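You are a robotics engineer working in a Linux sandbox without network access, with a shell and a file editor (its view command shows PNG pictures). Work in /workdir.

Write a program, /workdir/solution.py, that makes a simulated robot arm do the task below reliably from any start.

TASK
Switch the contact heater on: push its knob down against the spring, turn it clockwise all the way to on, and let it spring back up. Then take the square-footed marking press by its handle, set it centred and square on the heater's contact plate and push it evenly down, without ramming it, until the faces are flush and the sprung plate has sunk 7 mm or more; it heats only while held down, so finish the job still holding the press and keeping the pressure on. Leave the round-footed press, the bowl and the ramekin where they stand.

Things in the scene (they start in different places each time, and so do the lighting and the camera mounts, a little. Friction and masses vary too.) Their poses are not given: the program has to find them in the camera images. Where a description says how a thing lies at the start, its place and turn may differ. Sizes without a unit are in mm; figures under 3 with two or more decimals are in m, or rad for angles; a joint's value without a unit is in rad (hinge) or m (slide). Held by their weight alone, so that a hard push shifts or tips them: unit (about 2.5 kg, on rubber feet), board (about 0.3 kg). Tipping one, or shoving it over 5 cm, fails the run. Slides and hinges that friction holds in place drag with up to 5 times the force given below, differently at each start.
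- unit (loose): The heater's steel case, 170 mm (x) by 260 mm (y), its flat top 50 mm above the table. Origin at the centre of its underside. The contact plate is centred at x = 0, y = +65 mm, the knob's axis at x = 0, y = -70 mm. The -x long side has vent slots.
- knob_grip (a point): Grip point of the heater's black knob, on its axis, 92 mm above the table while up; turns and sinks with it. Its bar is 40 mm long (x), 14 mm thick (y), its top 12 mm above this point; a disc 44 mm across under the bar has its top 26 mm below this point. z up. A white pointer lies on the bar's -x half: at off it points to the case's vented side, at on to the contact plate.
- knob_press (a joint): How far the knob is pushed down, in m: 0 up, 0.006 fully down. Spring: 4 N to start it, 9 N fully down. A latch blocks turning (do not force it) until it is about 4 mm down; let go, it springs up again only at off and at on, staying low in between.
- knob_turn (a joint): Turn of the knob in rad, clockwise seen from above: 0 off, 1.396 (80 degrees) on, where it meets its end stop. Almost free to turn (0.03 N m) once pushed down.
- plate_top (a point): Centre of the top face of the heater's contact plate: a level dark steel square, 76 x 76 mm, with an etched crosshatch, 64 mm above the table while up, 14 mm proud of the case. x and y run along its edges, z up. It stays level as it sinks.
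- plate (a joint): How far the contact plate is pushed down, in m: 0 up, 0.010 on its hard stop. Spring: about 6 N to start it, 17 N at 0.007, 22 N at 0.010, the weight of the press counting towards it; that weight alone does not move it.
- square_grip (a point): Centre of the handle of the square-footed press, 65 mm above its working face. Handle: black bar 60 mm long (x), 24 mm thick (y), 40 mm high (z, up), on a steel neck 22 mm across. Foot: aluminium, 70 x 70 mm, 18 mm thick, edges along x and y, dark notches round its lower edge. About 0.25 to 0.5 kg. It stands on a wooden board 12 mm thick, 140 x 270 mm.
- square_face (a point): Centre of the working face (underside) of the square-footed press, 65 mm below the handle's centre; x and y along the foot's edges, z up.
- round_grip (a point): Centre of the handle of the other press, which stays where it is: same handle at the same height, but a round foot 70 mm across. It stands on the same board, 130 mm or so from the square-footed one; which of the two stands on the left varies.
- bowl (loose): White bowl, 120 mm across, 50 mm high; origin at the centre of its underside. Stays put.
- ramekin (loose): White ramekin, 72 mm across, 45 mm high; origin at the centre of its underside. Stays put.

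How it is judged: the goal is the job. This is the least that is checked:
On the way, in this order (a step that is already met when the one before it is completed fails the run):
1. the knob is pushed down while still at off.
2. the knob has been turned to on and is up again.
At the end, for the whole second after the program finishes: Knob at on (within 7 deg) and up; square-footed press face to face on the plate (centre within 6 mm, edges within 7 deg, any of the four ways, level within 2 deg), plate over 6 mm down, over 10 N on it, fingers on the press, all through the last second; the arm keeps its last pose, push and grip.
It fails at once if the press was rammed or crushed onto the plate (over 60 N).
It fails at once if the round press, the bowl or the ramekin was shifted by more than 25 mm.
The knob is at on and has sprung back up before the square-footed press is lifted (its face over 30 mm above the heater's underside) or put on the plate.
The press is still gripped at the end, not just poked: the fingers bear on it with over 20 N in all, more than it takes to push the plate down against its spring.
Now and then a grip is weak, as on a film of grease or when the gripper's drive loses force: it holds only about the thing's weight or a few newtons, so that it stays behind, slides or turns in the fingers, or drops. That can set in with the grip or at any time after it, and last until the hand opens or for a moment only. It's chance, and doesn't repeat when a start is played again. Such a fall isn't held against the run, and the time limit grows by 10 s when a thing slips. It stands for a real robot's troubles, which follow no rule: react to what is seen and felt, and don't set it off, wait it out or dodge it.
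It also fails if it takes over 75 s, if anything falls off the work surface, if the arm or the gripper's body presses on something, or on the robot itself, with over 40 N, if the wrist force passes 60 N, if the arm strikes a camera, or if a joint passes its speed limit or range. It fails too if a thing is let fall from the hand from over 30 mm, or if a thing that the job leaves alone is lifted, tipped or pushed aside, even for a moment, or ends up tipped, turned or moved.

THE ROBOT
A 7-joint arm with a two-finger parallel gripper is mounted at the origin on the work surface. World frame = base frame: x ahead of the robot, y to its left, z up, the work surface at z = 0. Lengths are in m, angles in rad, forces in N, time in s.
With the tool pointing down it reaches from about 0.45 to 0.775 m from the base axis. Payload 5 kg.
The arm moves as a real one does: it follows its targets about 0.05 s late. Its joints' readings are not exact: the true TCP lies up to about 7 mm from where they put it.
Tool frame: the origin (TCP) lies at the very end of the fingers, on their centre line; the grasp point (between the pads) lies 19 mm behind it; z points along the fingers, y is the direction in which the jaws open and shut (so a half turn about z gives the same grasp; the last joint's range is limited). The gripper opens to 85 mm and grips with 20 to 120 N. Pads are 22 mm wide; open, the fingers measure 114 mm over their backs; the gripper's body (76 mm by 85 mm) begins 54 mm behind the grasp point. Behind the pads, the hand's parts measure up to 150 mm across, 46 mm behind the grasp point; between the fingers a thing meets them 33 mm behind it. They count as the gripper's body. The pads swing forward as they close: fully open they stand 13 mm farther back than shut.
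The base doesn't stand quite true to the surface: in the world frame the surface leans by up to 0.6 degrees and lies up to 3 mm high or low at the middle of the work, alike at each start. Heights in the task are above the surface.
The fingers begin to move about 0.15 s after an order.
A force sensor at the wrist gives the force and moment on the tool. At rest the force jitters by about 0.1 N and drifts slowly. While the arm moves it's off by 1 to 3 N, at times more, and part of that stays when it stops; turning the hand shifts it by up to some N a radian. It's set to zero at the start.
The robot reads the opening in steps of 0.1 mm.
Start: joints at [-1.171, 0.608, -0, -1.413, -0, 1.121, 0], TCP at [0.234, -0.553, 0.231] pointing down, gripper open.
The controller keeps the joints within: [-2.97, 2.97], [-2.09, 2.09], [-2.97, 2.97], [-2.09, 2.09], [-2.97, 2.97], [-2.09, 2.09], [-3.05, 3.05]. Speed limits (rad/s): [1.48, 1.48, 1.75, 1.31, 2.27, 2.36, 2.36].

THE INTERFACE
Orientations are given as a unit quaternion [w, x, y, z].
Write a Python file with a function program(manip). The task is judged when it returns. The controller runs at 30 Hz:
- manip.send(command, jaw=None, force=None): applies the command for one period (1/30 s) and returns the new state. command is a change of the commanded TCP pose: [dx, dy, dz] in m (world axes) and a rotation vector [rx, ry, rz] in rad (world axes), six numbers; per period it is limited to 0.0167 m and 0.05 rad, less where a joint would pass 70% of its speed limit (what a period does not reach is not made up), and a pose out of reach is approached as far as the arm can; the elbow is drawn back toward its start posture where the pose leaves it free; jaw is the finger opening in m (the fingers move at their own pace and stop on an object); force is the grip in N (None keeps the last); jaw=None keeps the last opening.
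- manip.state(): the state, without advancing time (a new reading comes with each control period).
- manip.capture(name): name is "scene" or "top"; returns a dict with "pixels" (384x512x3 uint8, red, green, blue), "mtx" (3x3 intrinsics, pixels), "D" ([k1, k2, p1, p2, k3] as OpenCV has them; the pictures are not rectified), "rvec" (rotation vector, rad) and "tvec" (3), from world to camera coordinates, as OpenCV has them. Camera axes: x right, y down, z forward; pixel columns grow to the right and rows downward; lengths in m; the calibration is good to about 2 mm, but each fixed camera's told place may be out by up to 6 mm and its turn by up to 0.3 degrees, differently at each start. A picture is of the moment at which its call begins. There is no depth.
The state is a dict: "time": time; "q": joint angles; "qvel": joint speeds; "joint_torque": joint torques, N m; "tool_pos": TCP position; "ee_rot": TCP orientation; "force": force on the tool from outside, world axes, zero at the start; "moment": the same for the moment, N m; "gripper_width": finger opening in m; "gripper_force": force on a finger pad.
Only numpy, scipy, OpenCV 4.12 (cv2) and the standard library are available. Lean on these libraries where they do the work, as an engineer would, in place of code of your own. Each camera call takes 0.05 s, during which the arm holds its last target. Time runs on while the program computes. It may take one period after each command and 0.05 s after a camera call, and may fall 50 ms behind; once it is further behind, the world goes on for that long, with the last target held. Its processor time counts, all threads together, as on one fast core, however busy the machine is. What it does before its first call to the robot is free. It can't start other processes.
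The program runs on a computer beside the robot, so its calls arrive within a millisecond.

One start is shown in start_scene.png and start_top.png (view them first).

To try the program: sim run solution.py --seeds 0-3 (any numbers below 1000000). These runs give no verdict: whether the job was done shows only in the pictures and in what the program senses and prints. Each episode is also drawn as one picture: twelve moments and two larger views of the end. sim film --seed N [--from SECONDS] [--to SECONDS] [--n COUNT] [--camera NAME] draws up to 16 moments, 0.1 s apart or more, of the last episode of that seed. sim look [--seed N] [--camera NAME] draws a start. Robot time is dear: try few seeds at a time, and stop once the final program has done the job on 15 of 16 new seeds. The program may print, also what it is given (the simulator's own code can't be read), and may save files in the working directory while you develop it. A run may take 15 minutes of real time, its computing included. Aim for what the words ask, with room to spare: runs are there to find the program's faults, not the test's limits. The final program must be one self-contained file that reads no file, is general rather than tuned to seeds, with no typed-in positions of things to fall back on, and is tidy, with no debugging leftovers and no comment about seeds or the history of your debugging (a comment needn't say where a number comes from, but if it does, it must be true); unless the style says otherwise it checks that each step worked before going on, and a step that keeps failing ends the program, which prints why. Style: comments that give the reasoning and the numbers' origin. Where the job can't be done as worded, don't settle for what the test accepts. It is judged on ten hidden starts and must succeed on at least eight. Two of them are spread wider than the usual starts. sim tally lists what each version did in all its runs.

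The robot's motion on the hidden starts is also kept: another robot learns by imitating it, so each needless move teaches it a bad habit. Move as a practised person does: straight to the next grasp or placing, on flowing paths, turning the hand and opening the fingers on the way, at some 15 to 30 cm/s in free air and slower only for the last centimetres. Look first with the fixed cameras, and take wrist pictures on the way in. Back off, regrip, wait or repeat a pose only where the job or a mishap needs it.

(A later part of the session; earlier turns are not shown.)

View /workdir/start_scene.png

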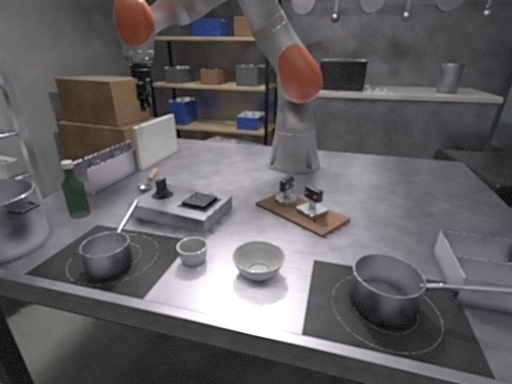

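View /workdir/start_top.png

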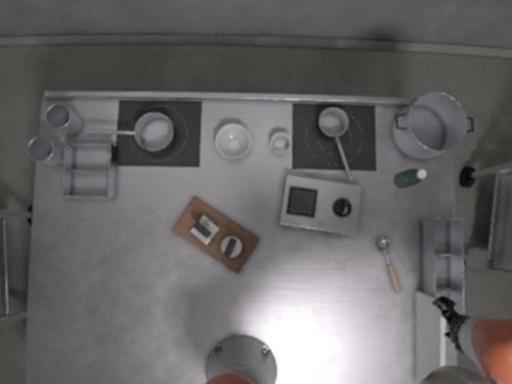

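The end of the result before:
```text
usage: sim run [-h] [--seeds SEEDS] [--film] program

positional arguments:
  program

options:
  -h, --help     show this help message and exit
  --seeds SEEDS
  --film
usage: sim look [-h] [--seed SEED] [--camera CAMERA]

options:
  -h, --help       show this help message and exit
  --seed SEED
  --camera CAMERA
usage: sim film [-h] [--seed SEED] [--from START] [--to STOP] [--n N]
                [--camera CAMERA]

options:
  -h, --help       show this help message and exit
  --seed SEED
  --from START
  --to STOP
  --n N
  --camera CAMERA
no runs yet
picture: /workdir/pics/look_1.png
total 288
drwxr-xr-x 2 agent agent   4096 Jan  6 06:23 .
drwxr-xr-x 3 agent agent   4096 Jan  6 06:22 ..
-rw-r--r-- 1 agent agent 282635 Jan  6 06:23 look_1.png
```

```bash
cd /workdir; mkdir -p data; cat > grab.py <<'E'
import pickle, time, os
def program(manip):
    d={'state':manip.state()}
    for n in ('top','scene'):
        d[n]=[manip.capture(n) for _ in range(3)]
    k=len(os.listdir('/workdir/data'))
    pickle.dump(d,open('/workdir/data/c_%d.pkl'%time.time_ns(),'wb'))
    for n in ('top','scene'):
        print(n,{a:b for a,b in d[n][0].items() if a!='pixels'})
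    print(d['state'])
E
time sim run grab.py --seeds 0-1; ls data pics
```

View /workdir/pics/look_1.png

```text
seed 0: ran (1.6 s)
  peaks (forces smoothed over 0.04 s; joint_speed as a share of its limit): {'wrist_N': 0.04, 'joint_speed': 0.0}
  printed:
    top {'mtx': array([[364.20029004,   0.        , 257.46601906],
           [  0.        , 364.20029004, 193.78736914],
           [  0.        ,   0.        ,   1.        ]]), 'D': array([-0.0772501,  0.       ,  0.       ,  0.       ,  0.       ]), 'rvec': array([ 2.16977481, -2.18556098,  0.09808312]), 'tvec': array([-0.03715712,  0.58921347,  1.1705442 ])}
    scene {'mtx': array([[306.7086225 ,   0.        , 258.68841908],
           [  0.        , 306.7086225 , 194.39927236],
           [  0.        ,   0.        ,   1.        ]]), 'D': array([0.02291215, 0.        , 0.        , 0.        , 0.        ]), 'rvec': array([ 1.33002224,  1.84010305, -1.09468667]), 'tvec': array([ 0.20095578, -0.1850912 ,  1.357456  ])}
    {'time': 0.0, 'q': array([-1.17100210e+00,  6.07799060e-01,  3.93787071e-06, -1.41319873e+00,
           -7.32809042e-08,  1.12059431e+00,  3.82237398e-06]), 'qvel': array([-0.00213847, -0.00110785, -0.00175931, -0.0005034 ,  0.00132161,
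            0.00357592,  0.00036794]), 'joint_torque': array([ 2.23400897e-01, -5.81214724e+01, -3.53642075e-01,  2.40535708e+01,
           -6.41208995e-01, -4.44351961e-02,  7.13727238e-03]), 'tool_pos': array([ 0.23353543, -0.55267461,  0.23132211]), 'ee_rot': array([-7.57101965e-07,  8.33435147e-01, -5.52617278e-01,  8.33127057e-07]), 'force': array([0., 0., 0.]), 'moment': array([-0.0022648 , -0.00146496, -0.00340662]), 'gripper_force': 0.0, 'gripper_width': 0.08541}
seed 1: ran (1.6 s)
  peaks (forces smoothed over 0.04 s; joint_speed as a share of its limit): {'wrist_N': 0.04, 'joint_speed': 0.0}
  printed:
    top {'mtx': array([[364.20029004,   0.        , 257.46601906],
           [  0.        , 364.20029004, 193.78736914],
           [  0.        ,   0.        ,   1.        ]]), 'D': array([-0.0772501,  0.       ,  0.       ,  0.       ,  0.       ]), 'rvec': array([ 2.1486125 , -2.19256102,  0.10373214]), 'tvec': array([-0.0148764 ,  0.58530087,  1.18768359])}
    scene {'mtx': array([[306.7086225 ,   0.        , 258.68841908],
           [  0.        , 306.7086225 , 194.39927236],
           [  0.        ,   0.        ,   1.        ]]), 'D': array([0.02291215, 0.        , 0.        , 0.        , 0.        ]), 'rvec': array([ 1.34346675,  1.7824833 , -1.09613737]), 'tvec': array([ 0.17044708, -0.18080956,  1.34879092])}
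    {'time': 0.0, 'q': array([-1.17099963e+00,  6.07801322e-01,  4.95827821e-07, -1.41320119e+00,
            6.23938790e-07,  1.12060084e+00, -1.05608832e-06]), 'qvel': array([-0.00181003, -0.00027374,  0.00252578,  0.00143962,  0.00160354,
            0.00187108,  0.00101141]), 'joint_torque': array([ 2.24435712e-01, -5.81137724e+01, -3.49940402e-01,  2.40627368e+01,
           -6.34349929e-01, -4.14778548e-02,  7.01671101e-03]), 'tool_pos': array([ 0.23353385, -0.55267158,  0.23131987]), 'ee_rot': array([-3.30724324e-06,  8.33436312e-01, -5.52615521e-01, -4.22339262e-06]), 'force': array([0., 0., 0.]), 'moment': array([ 0.00336168, -0.00769138,  0.00227557]), 'gripper_force': 0.0, 'gripper_width': 0.08541}
2 run
data:
c_1799216611743459466.pkl
c_1799216614058844372.pkl

pics:
look_1.png

real	0m10.091s
user	0m0.049s
sys	0m0.027s
```

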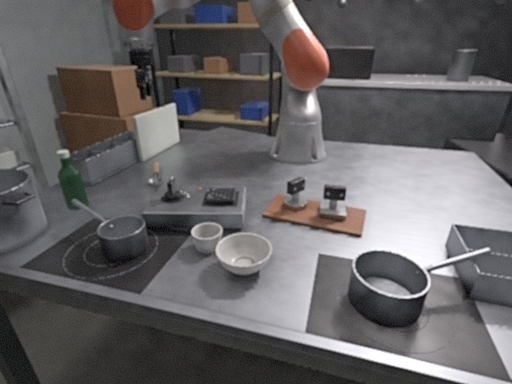

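```bash
cd /workdir; sed -i '/print/d;/for n in (.top.,.scene.):$/{x;s/^/x/;/xx/{x;d};x}' grab.py; cat grab.py; sim run grab.py --seeds 2-19 | tail -3; cat > load.py <<'E'
import pickle,glob
def load(): return [pickle.load(open(f,'rb')) for f in sorted(glob.glob('/workdir/data/c_*.pkl'))]
E
python3 - <<'E'
from load import *
import numpy as np,cv2
D=load();print(len(D))
t=[cv2.resize(d['top'][0]['pixels'][90:330,130:430,::-1],None,fx=1.3,fy=1.3,interpolation=cv2.INTER_CUBIC) for d in D]
cv2.imwrite('pics/m.png',np.vstack([np.hstack(t[i:i+5]) for i in range(0,20,5)]))
t=[cv2.resize(d['scene'][0]['pixels'][130:300,90:390,::-1],None,fx=1.3,fy=1.3,interpolation=cv2.INTER_CUBIC) for d in D]
cv2.imwrite('pics/m2.png',np.vstack([np.hstack(t[i:i+5]) for i in range(0,20,5)]))
for n in ('top','scene'):
  for d in D[:6]:
    c=d[n][0];R=cv2.Rodrigues(c['rvec'])[0];print(n,-R.T@c['tvec'],np.std(c['pixels'].astype(float)-d[n][1]['pixels']))
E
```

View /workdir/pics/m.png

View /workdir/pics/m2.png

```text
import pickle, time, os
def program(manip):
    d={'state':manip.state()}
    for n in ('top','scene'):
        d[n]=[manip.capture(n) for _ in range(3)]
    k=len(os.listdir('/workdir/data'))
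    pickle.dump(d,open('/workdir/data/c_%d.pkl'%time.time_ns(),'wb'))
seed 19: ran (1.6 s)
  peaks (forces smoothed over 0.04 s; joint_speed as a share of its limit): {'wrist_N': 0.04, 'joint_speed': 0.0}
18 run
20
top [ 0.46676395 -0.02766939  1.23885291] 2.717723550493617
top [ 0.48417859 -0.03824094  1.21771738] 3.2141902250814
top [ 0.49124977 -0.02751263  1.24496665] 2.5995883542540574
top [ 0.47821624 -0.01071434  1.24411357] 2.6695053525809738
top [ 0.47667843 -0.01582587  1.22987217] 3.250664816869051
top [ 0.46783469 -0.04077246  1.24223654] 2.38898142757131
scene [1.2878228  0.17940873 0.43624096] 3.964655179099714
scene [1.28519563 0.20082067 0.47462829] 3.322278984745526
scene [1.30367149 0.19153748 0.46159184] 3.4586394747716804
scene [1.30444213 0.20697827 0.46031434] 4.837776709878828
scene [1.29146604 0.1886165  0.4604741 ] 3.519388632204518
scene [1.30124129 0.21662038 0.46124392] 3.8765805570511955
```

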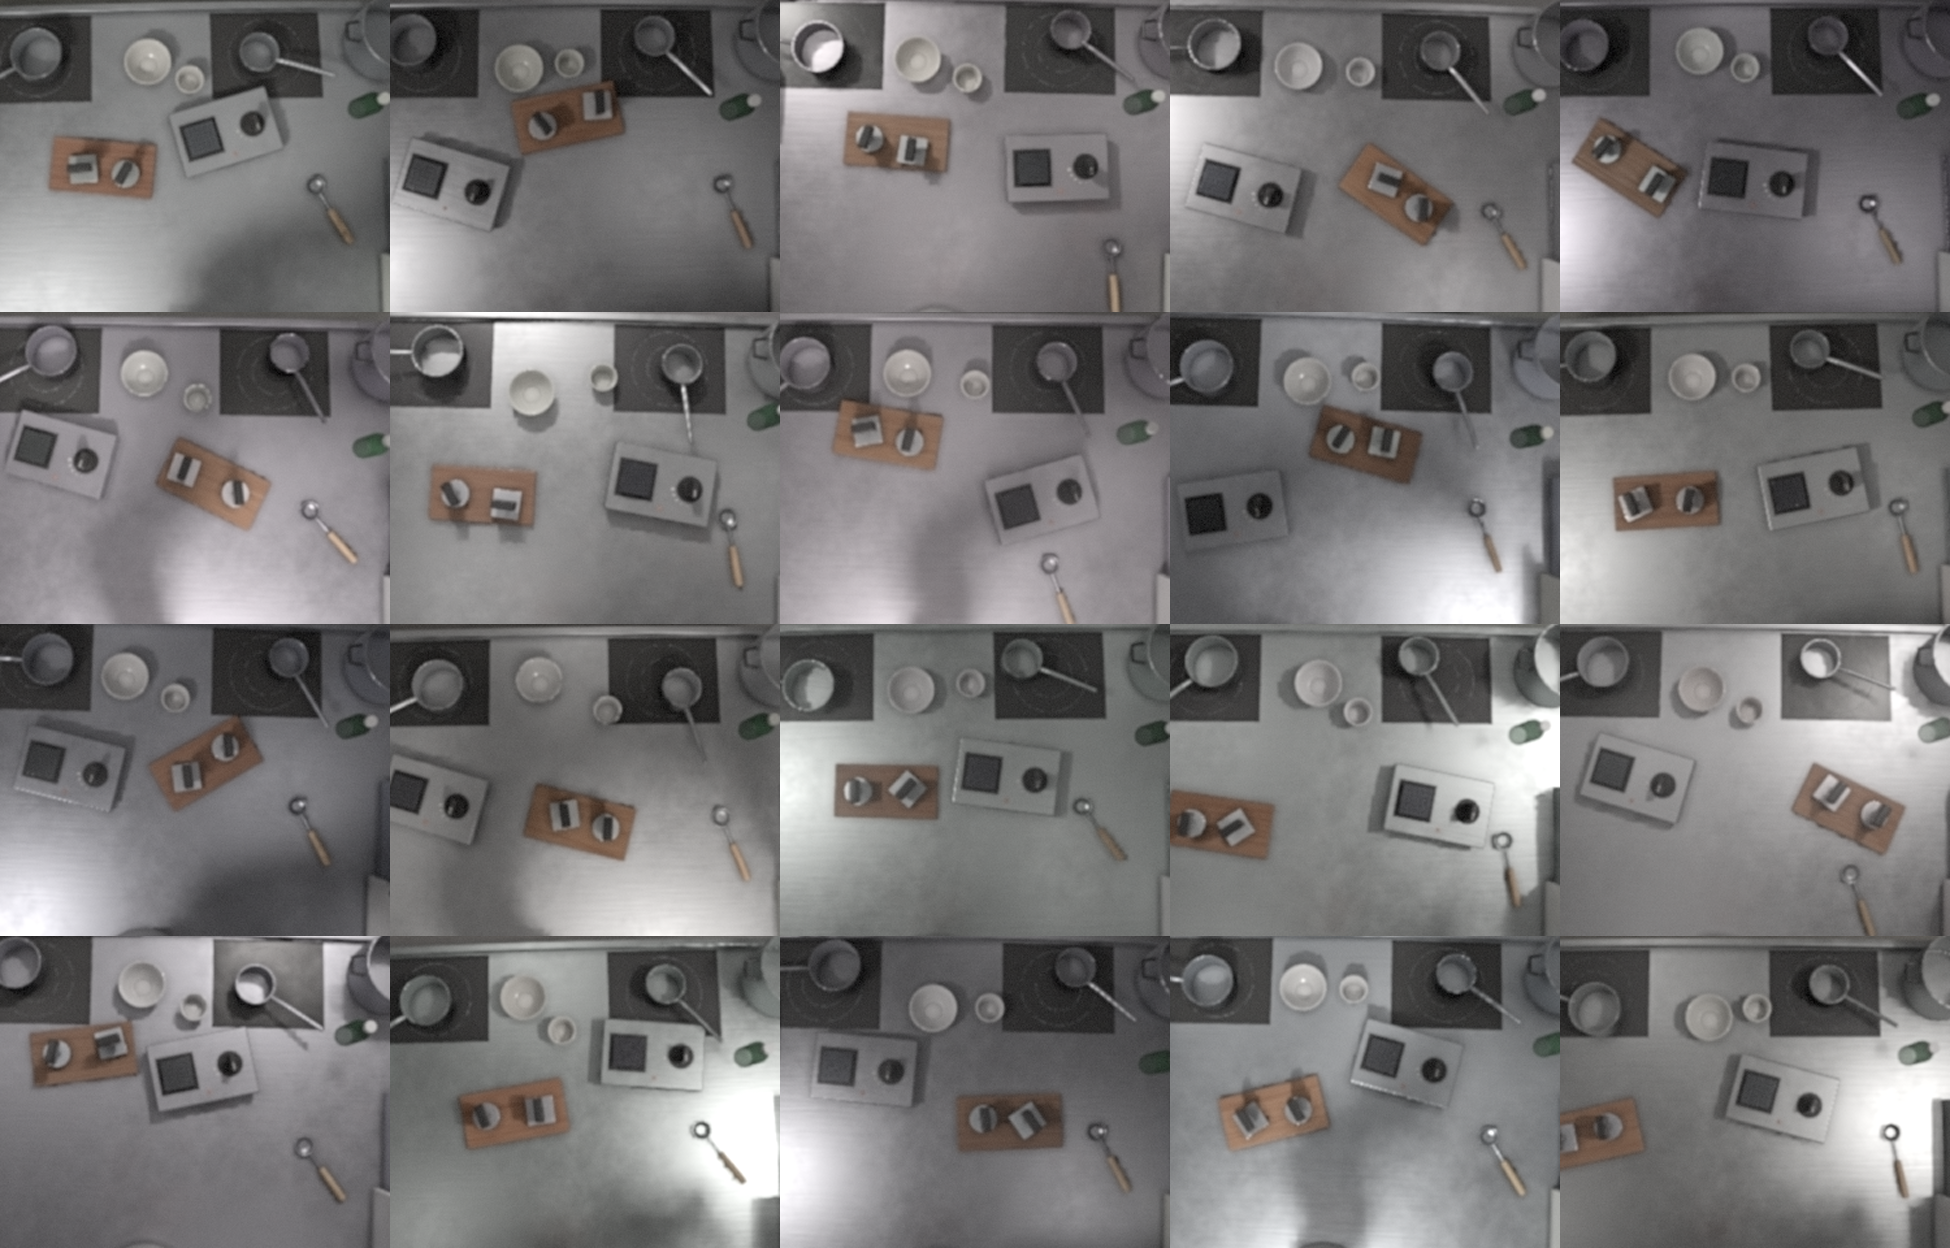

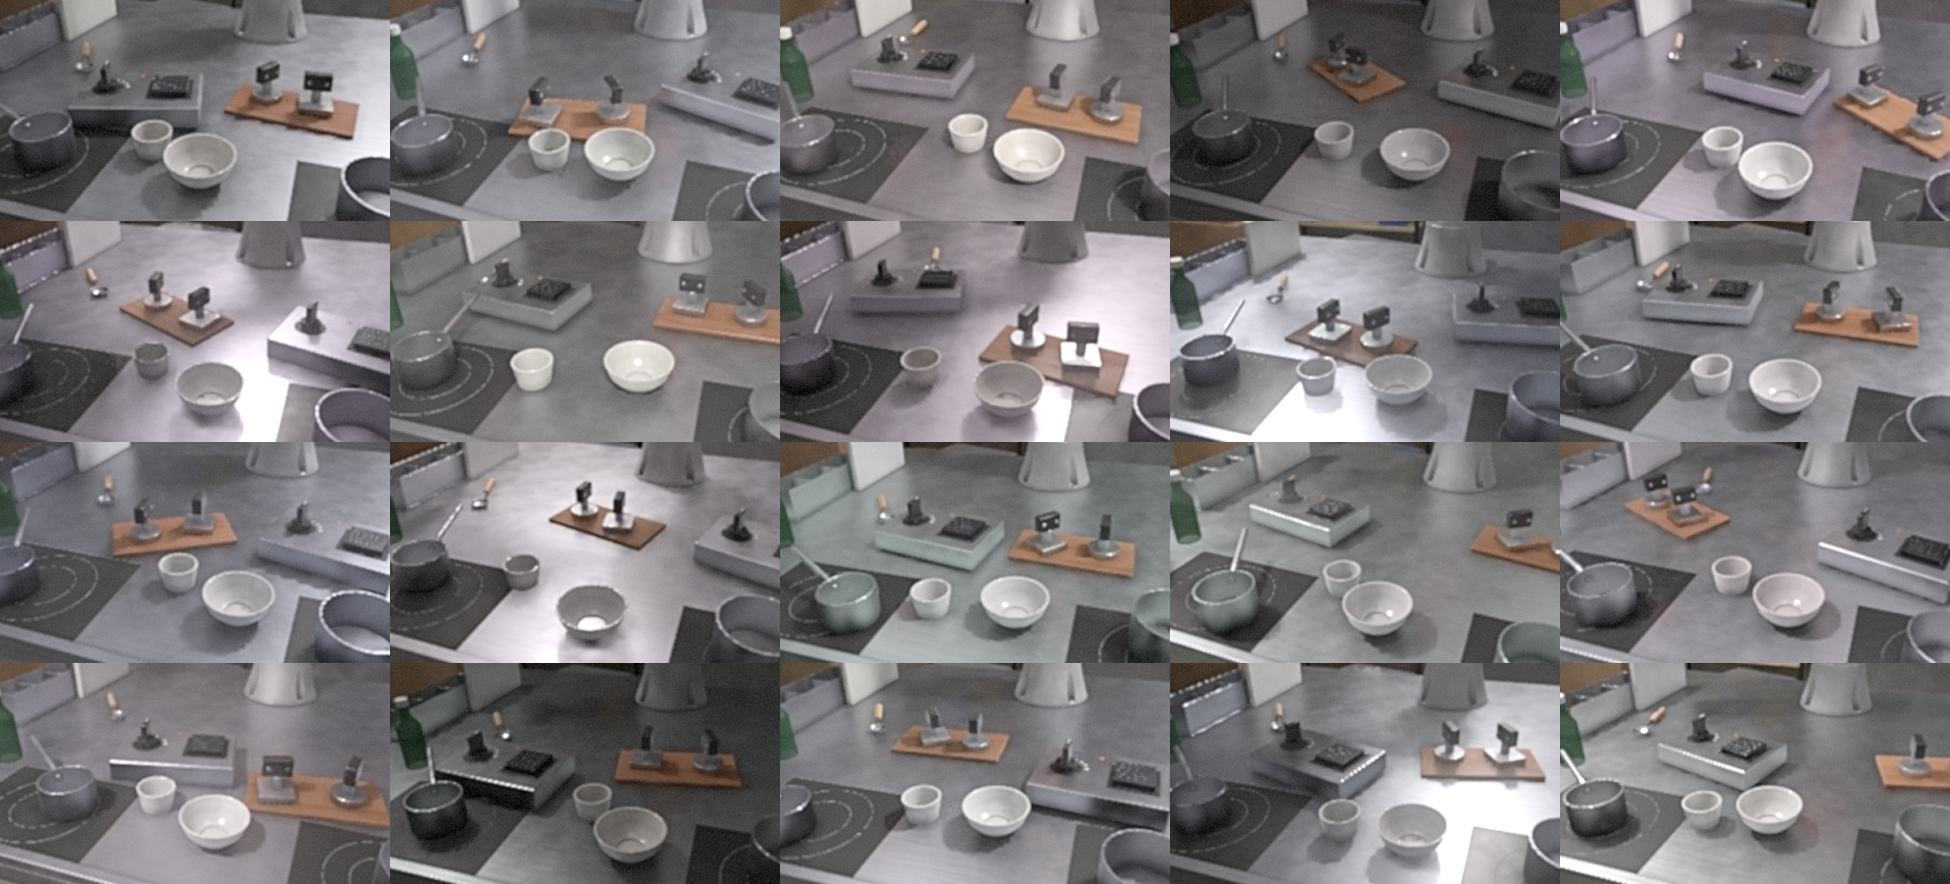

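```bash
cd /workdir; python3 - <<'E'
from load import *
import numpy as np,cv2
D=load()
def crop(d,n,u,v,w,h,s):
    im=np.mean([c['pixels'] for c in d[n]],0)[v-h//2:v+h//2,u-w//2:u+w//2,::-1]
    return cv2.resize(im,None,fx=s,fy=s,interpolation=cv2.INTER_CUBIC).clip(0,255).astype(np.uint8)
rows=[]
for k,(hu,hv),(bu,bv) in [(0,(304,192),(210,218)),(3,(187,234),(303,240)),(15,(286,194),(194,181)),(13,(336,230),(168,244))]:
    rows.append(np.hstack([crop(D[k],'top',hu,hv,110,76,6),crop(D[k],'top',bu,bv,110,76,6)]))
cv2.imwrite('pics/m.png',np.vstack(rows))
rows=[]
for k,(hu,hv),(bu,bv) in [(0,(195,200),(315,205)),(12,(212,195),(315,205)),(15,(225,200),(330,205)),(7,(190,180),(300,225))]:
    rows.append(np.hstack([crop(D[k],'scene',hu,hv,120,70,6),crop(D[k],'scene',bu,bv,120,70,6)]))
cv2.imwrite('pics/m2.png',np.vstack(rows))
E
```

View /workdir/pics/m.png

View /workdir/pics/m2.png

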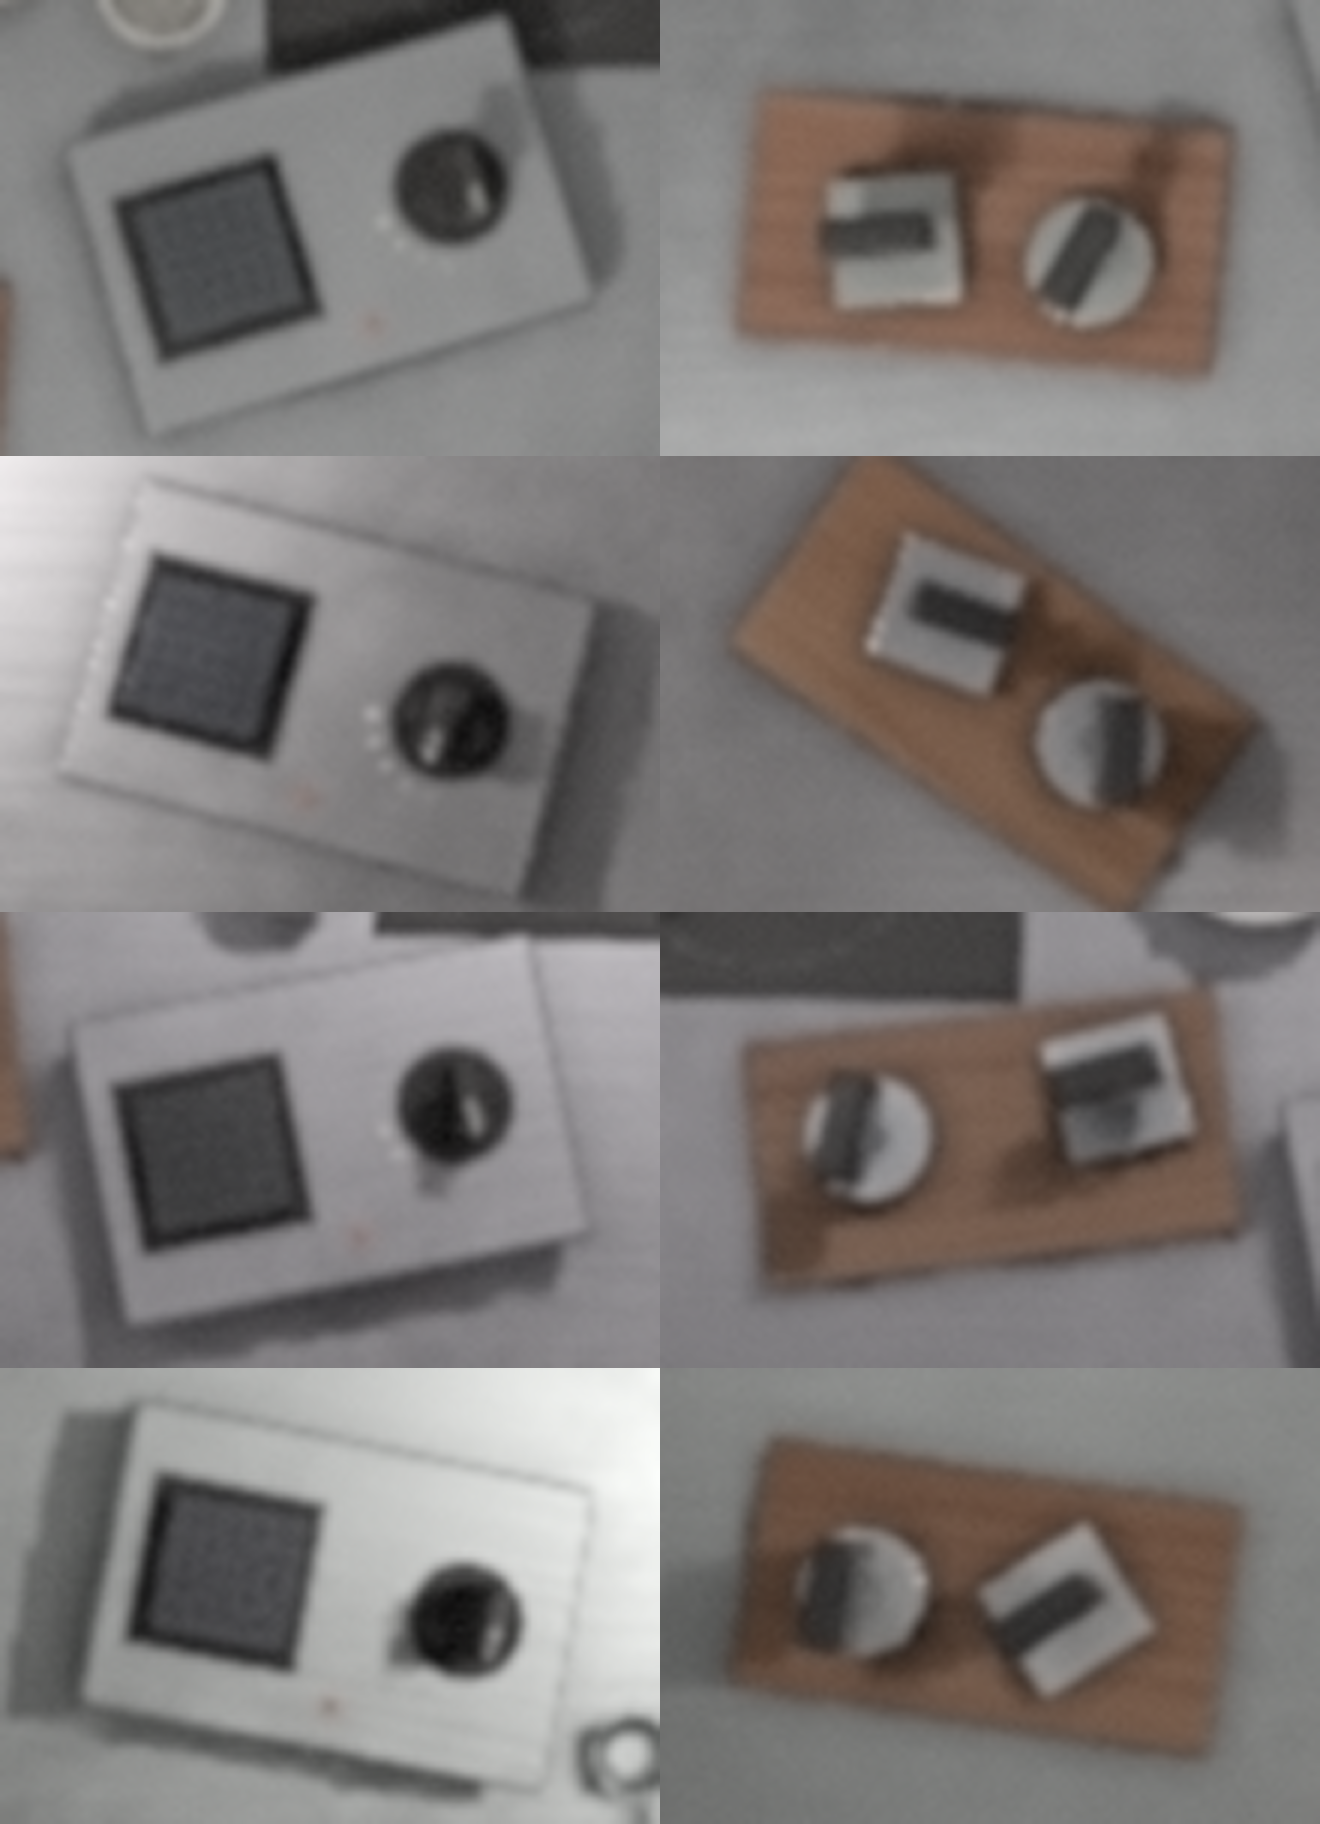

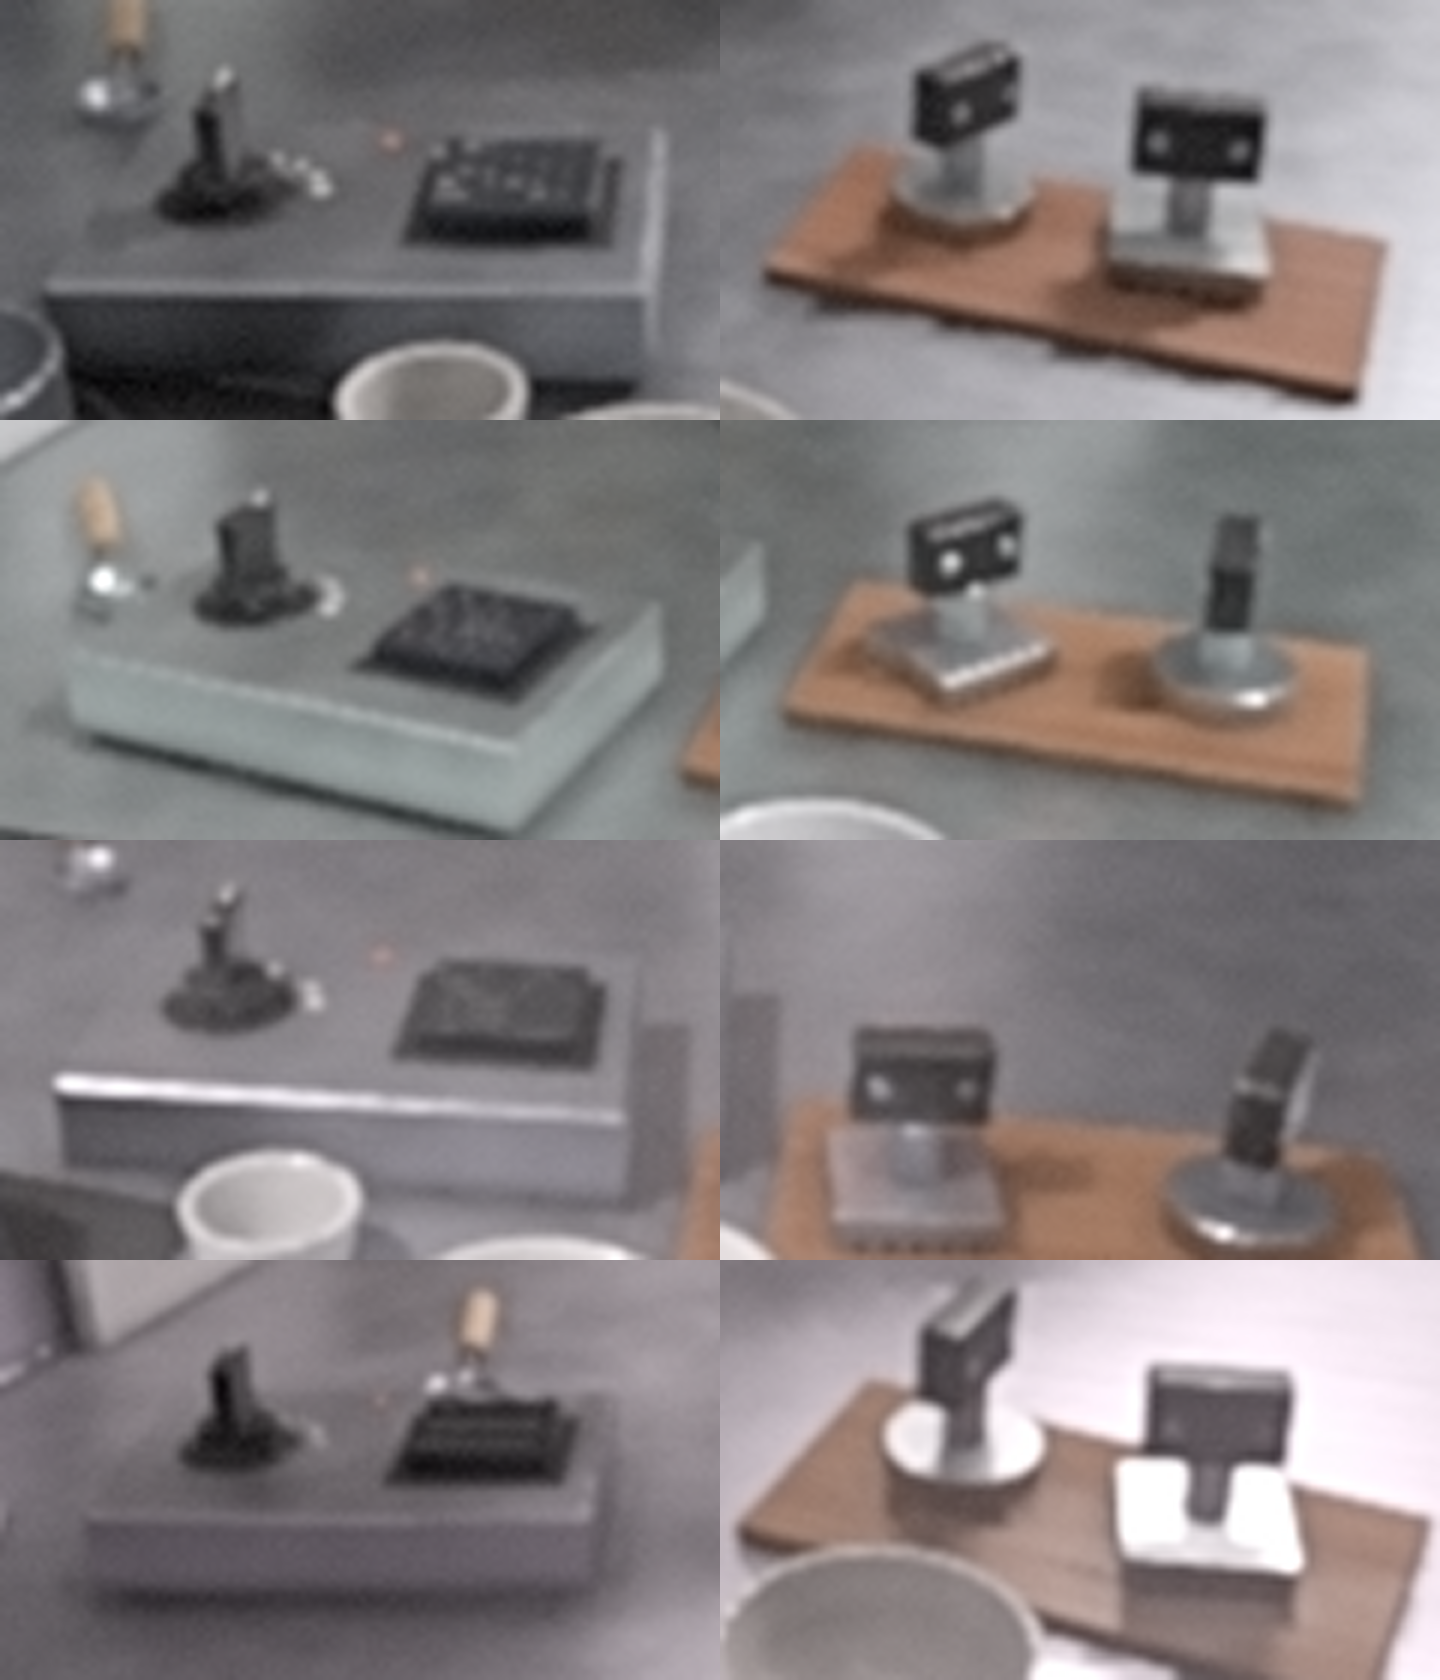

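```bash
cd /workdir; cat > vis.py <<'E'
import cv2
import numpy as np
from scipy.optimize import least_squares
from scipy.special import expit
cv2.setNumThreads(1)

def rot2(a):
    return np.array([[np.cos(a), -np.sin(a)], [np.sin(a), np.cos(a)]])

def box(sx, sy, at=(0, 0)):
    return np.array([[1, 1], [-1, 1], [-1, -1], [1, -1]]) * (sx / 2, sy / 2) + at

def disc(d, at=(0, 0)):
    a = np.arange(16) * np.pi / 8
    return np.c_[np.cos(a), np.sin(a)] * d / 2 * 1.013 + at

PLATE_AT = np.array([0, 0.065]); KNOB_AT = np.array([0, -0.070])
def heater_model(fr=0.090, sk=0.060, skh=0.054):
  return [(box(fr, fr, PLATE_AT), 0.050, 0.050), (box(0.076, 0.076, PLATE_AT), 0.050, 0.064),
          (disc(sk, KNOB_AT), 0.050, skh), (disc(0.044, KNOB_AT), skh, 0.066), (box(0.040, 0.014, KNOB_AT), 0.066, 0.104)]
HEATER = heater_model()
STEM = [(disc(0.022), 0.018, 0.045), (box(0.060, 0.024), 0.045, 0.085)]
SQUARE = [(box(0.07, 0.07), 0, 0.018)] + STEM
ROUND = [(disc(0.07), 0, 0.018)] + STEM

class View:
    def __init__(self, shots):
        s = shots[0]
        self.rgb = np.mean([x["pixels"] for x in shots], axis=0, dtype=np.float32)
        self.K, self.D, self.t = s["mtx"], s["D"], np.ravel(s["tvec"])
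        self.R = cv2.Rodrigues(np.asarray(s["rvec"], float))[0]
        self.eye = -self.R.T @ self.t

    def project(self, p):
        c = (p @ self.R.T + self.t) @ self.K.T
        return c[:, :2] / c[:, 2:]

    def plan(self, corner, shape, z, step):
        H = np.c_[self.R[:, 0] * step, self.R[:, 1] * step, self.R @ np.r_[corner, z] + self.t]
        maps = cv2.initUndistortRectifyMap(self.K, self.D, np.linalg.inv(H), np.eye(3), shape, cv2.CV_32FC1)
        return cv2.remap(self.rgb, *maps, cv2.INTER_LINEAR, borderMode=cv2.BORDER_REPLICATE)

    def outlines(self, model, pose):
        """pose: x, y, z, yaw"""
        out = []
        for ring, z0, z1 in model:
            xy = ring @ rot2(pose[3]).T + pose[:2]
            lo, hi = (self.project(np.c_[xy, np.full(len(xy), pose[2] + z)]) for z in (z0, z1))
            if z1 > z0:
                out.append(hull(np.r_[lo, hi]))
            out.append(hull(hi))
        return out

    def patch(self, model, pose, margin):
        pts = np.concatenate(self.outlines(model, pose))
        rays = np.c_[pts, np.ones(len(pts))] @ np.linalg.inv(self.K).T
        raw = cv2.projectPoints(rays, np.zeros(3), np.zeros(3), self.K, self.D)[0][:, 0]
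        lo = np.maximum(raw.min(0) - margin - 1, 0).astype(int)
        hi = np.minimum(raw.max(0) + margin + 2, self.rgb.shape[1::-1]).astype(int)
        uv = np.mgrid[lo[0]:hi[0], lo[1]:hi[1]].reshape(2, -1).T
        ideal = cv2.undistortPoints(uv[:, None].astype(float), self.K, self.D, P=self.K)[:, 0]
        near = np.min([outside(o, ideal) for o in self.outlines(model, pose)], axis=0) < margin
        return ideal[near], self.rgb[uv[near, 1], uv[near, 0]]

def hull(p):
    return p[cv2.convexHull(p.astype(np.float32), returnPoints=False)[:, 0]]

def outside(poly, pts):
    e = np.roll(poly, -1, 0) - poly
    n = np.c_[e[:, 1], -e[:, 0]] / (np.hypot(*e.T)[:, None] + 1e-12)
    return (n @ pts.T - (n * poly).sum(1)[:, None]).max(0)

BLUR = 0.45
def misfit(view, model, pose, pts, rgb, colours=False):
    free = np.ones(len(pts)); cols = []
    for o in view.outlines(model, pose)[::-1]:
        cover = expit(-outside(o, pts) / BLUR)
        cols.append(free * cover)
        free = free * (1 - cover)
    d = (pts - pts.mean(0)) / 20
    A = np.array(cols + [free, free * d[:, 0], free * d[:, 1]])
    c = np.linalg.solve(A @ A.T + 0.05 * np.eye(len(A)), A @ (rgb - rgb.mean(0)))
    if colours: return c + rgb.mean(0), A
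    return (A.T @ c + rgb.mean(0) - rgb).ravel()

def fit(view, model, pose, patch=None, margin=4):
    pts, rgb = patch or view.patch(model, pose, margin)
    basis = np.array([[1e-3, 0, 0, 0], [0, 1e-3, 0, 0], [0, 0, 0, 0.02]])
    r = least_squares(lambda v: misfit(view, model, pose + v @ basis, pts, rgb), np.zeros(3),
                      loss="soft_l1", f_scale=0.4 * rgb.std(0).mean(), ftol=1e-3, max_nfev=15)
    return pose + r.x @ basis, np.sqrt(np.mean(r.fun ** 2) / rgb.var(0).mean())

STEP = 0.004
CORNER, SHAPE = np.array([0.25, -0.65]), (165, 325)

def kernel(poly, n):
    im = np.zeros((2 * n + 1, 2 * n + 1), np.uint8)
    cv2.fillConvexPoly(im, np.round((poly / STEP + n) * 16).astype(np.int32), 255, cv2.LINE_AA, 4)
    return im.astype(np.float32) / 255

def mean_over(img, k):
    return cv2.filter2D(img, -1, k / k.sum())

def ring_contrast(log, core, inner, outer):
    """least brightness step from a central disc to each of eight spots around it"""
    n = int(outer / 2 / STEP) + 1
    mid = mean_over(log, kernel(disc(core), n))
    r = (inner + outer) / 4
    ring = [mean_over(log, kernel(disc((outer - inner) / 2, rot2(a)[:, 0] * r), n)) for a in np.arange(8) * np.pi / 4]
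    return np.sort(ring, axis=0)[1] - mid

def find_heater(view):
    log = np.log(view.plan(CORNER, SHAPE, 0.055, STEP).mean(2) + 5)
    plate = ring_contrast(log, 0.080, 0.120, 0.140)
    knob = ring_contrast(log, 0.050, 0.075, 0.100)
    best = []
    for yaw in np.arange(0, 2 * np.pi, np.pi / 60):
        d = rot2(yaw) @ (KNOB_AT - PLATE_AT) / STEP
        moved = cv2.warpAffine(knob, np.c_[np.eye(2), -d], SHAPE)
        _, s, _, at = cv2.minMaxLoc(np.minimum(plate, moved) + 0.3 * (plate + moved))
        best.append((s, *(CORNER + np.array(at) * STEP - rot2(yaw) @ PLATE_AT), 0, yaw))
    best.sort(reverse=True)
    pose = np.array(best[0][1:])
    for margin in (6, 3):
        pose, err = fit(view, HEATER, pose, margin=margin)
    return pose, err, best[0][0], max(b[0] for b in best if abs(np.angle(np.exp(1j*(b[4]-best[0][4]))))>.5)

def find_board(view):
    rgb = cv2.blur(view.plan(CORNER, SHAPE, 0.012, STEP), (3, 3))
    warm = (rgb[..., 0] - rgb[..., 2]) / (rgb[..., 0] + rgb[..., 2] + 10)
    mask = (warm - np.median(warm) > 0.11).astype(np.uint8)
    blobs = cv2.findContours(cv2.morphologyEx(mask, cv2.MORPH_CLOSE, np.ones((5, 5))), cv2.RETR_EXTERNAL, cv2.CHAIN_APPROX_NONE)[0]
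    rects = [cv2.minAreaRect(b) for b in blobs]
    rect = min(rects, key=lambda r: np.abs(np.sort(r[1]) * STEP - (0.140, 0.270)).sum())
    return CORNER + cv2.boxPoints(rect) * STEP, np.sort(rect[1]) * STEP

def handle_candidates(view, area, z, count):
    corner = area.min(0) - 0.05
    shape = tuple(((area.max(0) + 0.05 - corner) / STEP).astype(int))
    top = np.log(view.plan(corner, shape, z + 0.075, STEP).mean(2) + 5)
    foot = np.log(view.plan(corner, shape, z + 0.018, STEP)[..., 2] + 5)
    yaws = np.arange(18) * np.pi / 18
    score = []
    for a in yaws:
        T = rot2(a).T
        bar = mean_over(top, kernel(box(0.056, 0.020) @ T, 12))
        flanks = mean_over(foot, kernel(box(0.05, 0.014, (0, 0.025)) @ T, 12) + kernel(box(0.05, 0.014, (0, -0.025)) @ T, 12))
        score.append(flanks - bar)
    peak, which = np.max(score, 0), np.argmax(score, 0)
    inside = np.zeros(peak.shape, np.uint8)
    cv2.fillConvexPoly(inside, np.round((area - corner) / STEP).astype(np.int32), 1)
    peak[inside == 0] = -9
    out = []
    for _ in range(count):
        _, s, _, at = cv2.minMaxLoc(peak)
        out.append(np.r_[corner + np.array(at) * STEP, z, yaws[which[at[1], at[0]]]])
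        cv2.circle(peak, at, int(0.06 / STEP), -9, -1)
    return out

def find_presses(view):
    board, size = find_board(view)
    res = []
    for p in handle_candidates(view, board, 0.012, 2):
        p, _ = fit(view, SQUARE, p, margin=4)
        patch = view.patch(SQUARE, p, 3)
        res.append([fit(view, m, p, patch) for m in (SQUARE, ROUND)])
    return res, size
E
cat > t1.py <<'E'
from load import *; from vis import *; import time
np.set_printoptions(precision=4,suppress=True,linewidth=200)
D=load(); T=[]
for k,d in enumerate(D):
    v=View(d['top'][:2]); t=time.process_time(); h=find_heater(v); t1=time.process_time(); r,size=find_presses(v); t2=time.process_time()
    print(k,h[0],np.round(h[1:],2),size,[(round(a[0][1],2),round(a[1][1],2)) for a in r].__repr__().replace('np.float64',''),'%.2f %.2f'%(t1-t,t2-t1))
    im=cv2.resize(cv2.undistort(v.rgb,v.K,v.D)[...,::-1].astype(np.uint8),None,fx=3,fy=3,interpolation=cv2.INTER_CUBIC)
    i=int(r[1][0][1]/r[1][1][1]<r[0][0][1]/r[0][1][1])
    for m,p in ((HEATER,h[0]),(SQUARE,r[i][0][0]),(ROUND,r[1-i][1][0])):
        for o in v.outlines(m,p): cv2.polylines(im,[np.round((o*3+1)*16).astype(np.int32)],True,(0,255,0),1,cv2.LINE_AA,4)
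    def c(p): u,w=(v.project(p[None,:3])[0]*3).astype(int); return im[w-80:w+80,u-120:u+120]
    T.append(np.hstack([c(h[0]),c((r[0][0][0]+r[1][0][0])/2)]))
cv2.imwrite('pics/m.png',np.vstack([np.hstack(T[i:i+4]) for i in range(0,20,4)]))
E
OMP_NUM_THREADS=1 python3 t1.py
```

View /workdir/pics/m.png

```text
0 [ 0.5896 -0.1788  0.      0.2714] [0.29 0.97 0.38] [0.1381 0.2682] [((0.5), (0.58)), ((0.62), (0.46))] 0.26 0.32
1 [0.4687 0.2204 0.     5.9949] [0.28 1.22 0.58] [0.1458 0.279 ] [((0.32), (0.49)), ((0.62), (0.48))] 0.31 0.25
2 [ 0.4913 -0.2993  0.      0.0464] [0.28 1.05 0.59] [0.1327 0.2633] [((0.61), (0.68)), ((0.74), (0.66))] 0.35 0.25
3 [0.4533 0.1905 0.     6.0382] [0.26 1.15 0.75] [0.142  0.2718] [((0.31), (0.47)), ((0.56), (0.38))] 0.29 0.27
4 [ 0.4609 -0.1055  0.      6.1532] [0.34 1.13 0.68] [0.1331 0.2629] [((0.63), (0.7)), ((0.76), (0.67))] 0.30 0.32
5 [0.5697 0.2492 0.     6.0299] [0.28 0.99 0.4 ] [0.1367 0.2657] [((0.26), (0.49)), ((0.55), (0.37))] 0.27 0.22
6 [ 0.4966 -0.2813  0.      6.1166] [0.29 1.1  0.46] [0.1347 0.2643] [((0.43), (0.58)), ((0.55), (0.33))] 0.40 0.26
7 [ 0.4619 -0.2855  0.      0.2949] [0.26 0.99 0.28] [0.1447 0.2729] [((0.54), (0.36)), ((0.47), (0.55))] 0.26 0.24
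8 [0.42   0.2074 0.     0.1743] [0.26 1.44 0.43] [0.1368 0.2674] [((0.37), (0.61)), ((0.52), (0.31))] 0.27 0.18
9 [ 0.484  -0.2532  0.      0.1655] [0.27 1.23 0.65] [0.1364 0.2625] [((0.76), (0.67)), ((0.75), (0.69))] 0.29 0.30
10 [0.5343 0.2018 0.     6.069 ] [0.32 0.87 0.39] [0.1382 0.2699] [((0.42), (0.57)), ((0.56), (0.37))] 0.28 0.23
11 [0.4838 0.3018 0.     6.0065] [0.26 1.22 0.47] [0.138 0.267] [((0.39), (0.51)), ((0.67), (0.57))] 0.25 0.30
12 [ 0.5376 -0.1824  0.      6.1382] [0.28 0.97 0.49] [0.128 0.244] [((0.61), (0.7)), ((0.82), (0.82))] 0.35 0.31
13 [ 0.4687 -0.2974  0.      6.0803] [0.29 1.28 0.53] [0.138  0.2693] [((0.26), (0.48)), ((0.55), (0.36))] 0.23 0.32
14 [0.5231 0.2108 0.     6.0057] [0.24 0.91 0.29] [0.1281 0.2585] [((0.4), (0.6)), ((0.64), (0.62))] 0.28 0.33
15 [ 0.5693 -0.1282  0.      0.2098] [0.25 1.16 0.96] [0.1375 0.2653] [((0.66), (0.69)), ((0.61), (0.38))] 0.22 0.26
16 [ 0.6313 -0.2698  0.      6.1934] [0.28 1.11 0.54] [0.1415 0.2705] [((0.53), (0.59)), ((0.54), (0.42))] 0.24 0.22
17 [0.5719 0.1966 0.     6.2009] [0.33 0.7  0.33] [0.1333 0.2614] [((0.38), (0.58)), ((0.67), (0.52))] 0.27 0.20
18 [ 0.5889 -0.1967  0.      6.0253] [0.26 1.06 0.36] [0.1409 0.2692] [((0.69), (0.63)), ((0.67), (0.62))] 0.21 0.24
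19 [ 0.5274 -0.1808  0.      6.0198] [0.29 0.92 0.69] [0.1385 0.2681] [((0.75), (0.75)), ((0.51), (0.37))] 0.23 0.27
```

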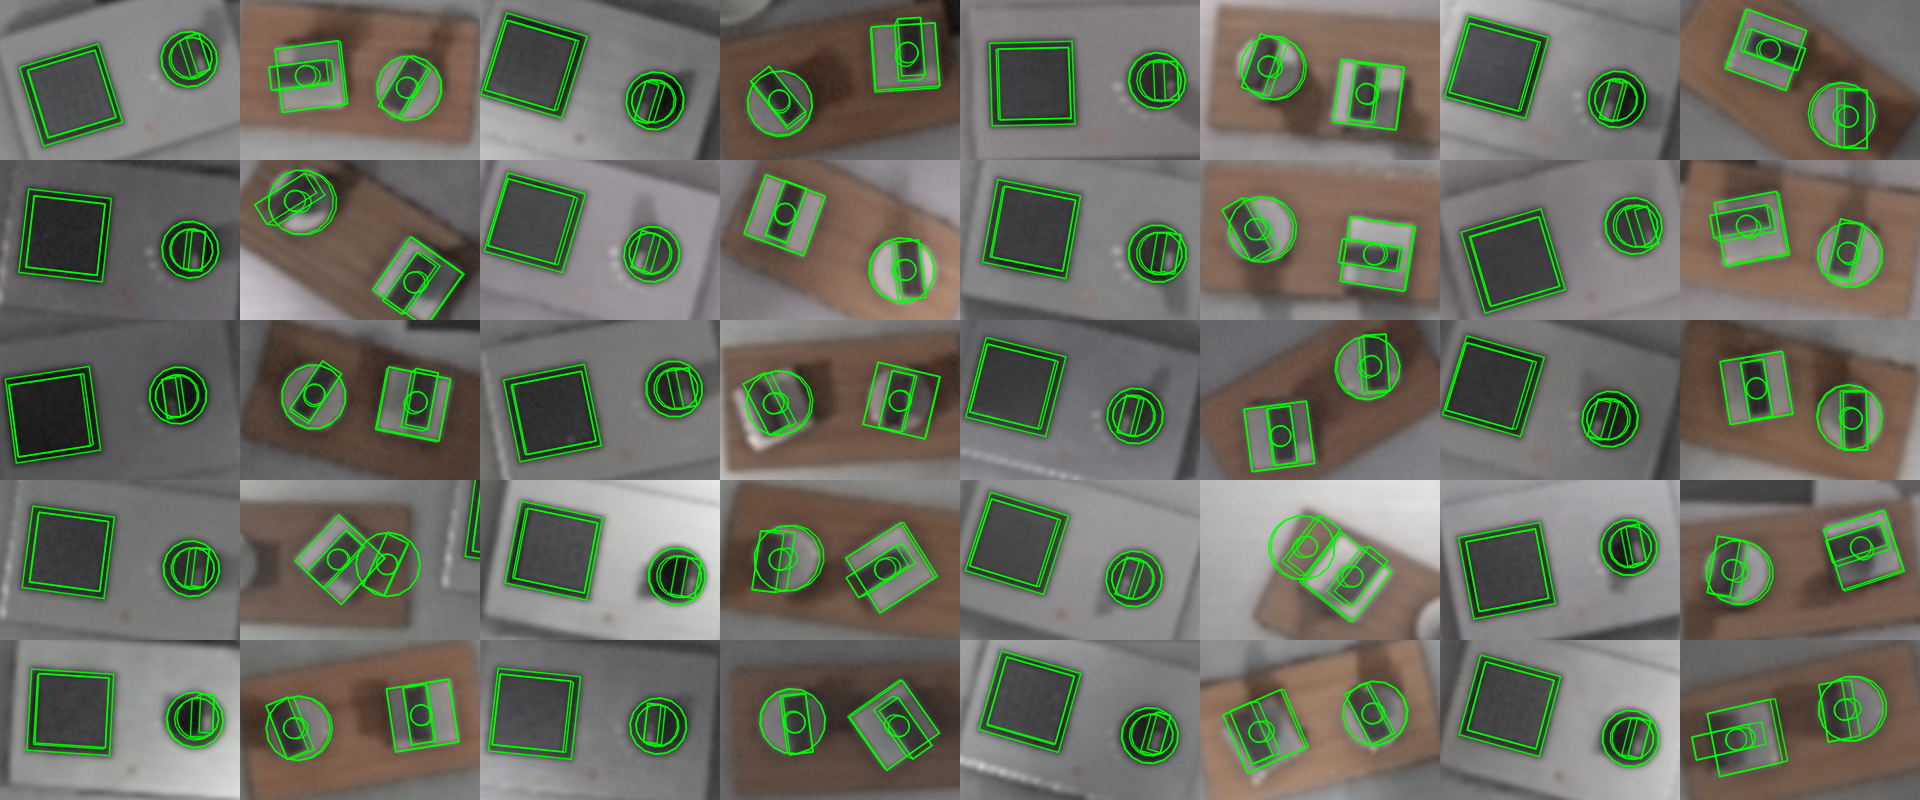

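```bash
cd /workdir; cat > t2.py <<'E'
from load import *; from vis import *
D=load(); T=[]
for k,d in enumerate(D):
    v=View(d['top'][:2]); b,_=find_board(v); c=b.mean(0)
    im=v.plan(c-(0.12,0.16),(160,214),0.03,0.0015)
    w=np.log((im[...,0]+5)/(im[...,2]+5))
    T.append(np.hstack([np.clip(im[...,::-1]*1.3,0,255),np.repeat(np.clip((w+.15)*300,0,255)[...,None],3,2)]))
cv2.imwrite('pics/m.png',np.vstack([np.hstack(T[i:i+5]) for i in range(0,20,5)]))
E
python3 t2.py
```

View /workdir/pics/m.png

```text
[ WARN:0@0.678] global loadsave.cpp:1063 imwrite_ Unsupported depth image for selected encoder is fallbacked to CV_8U.
```

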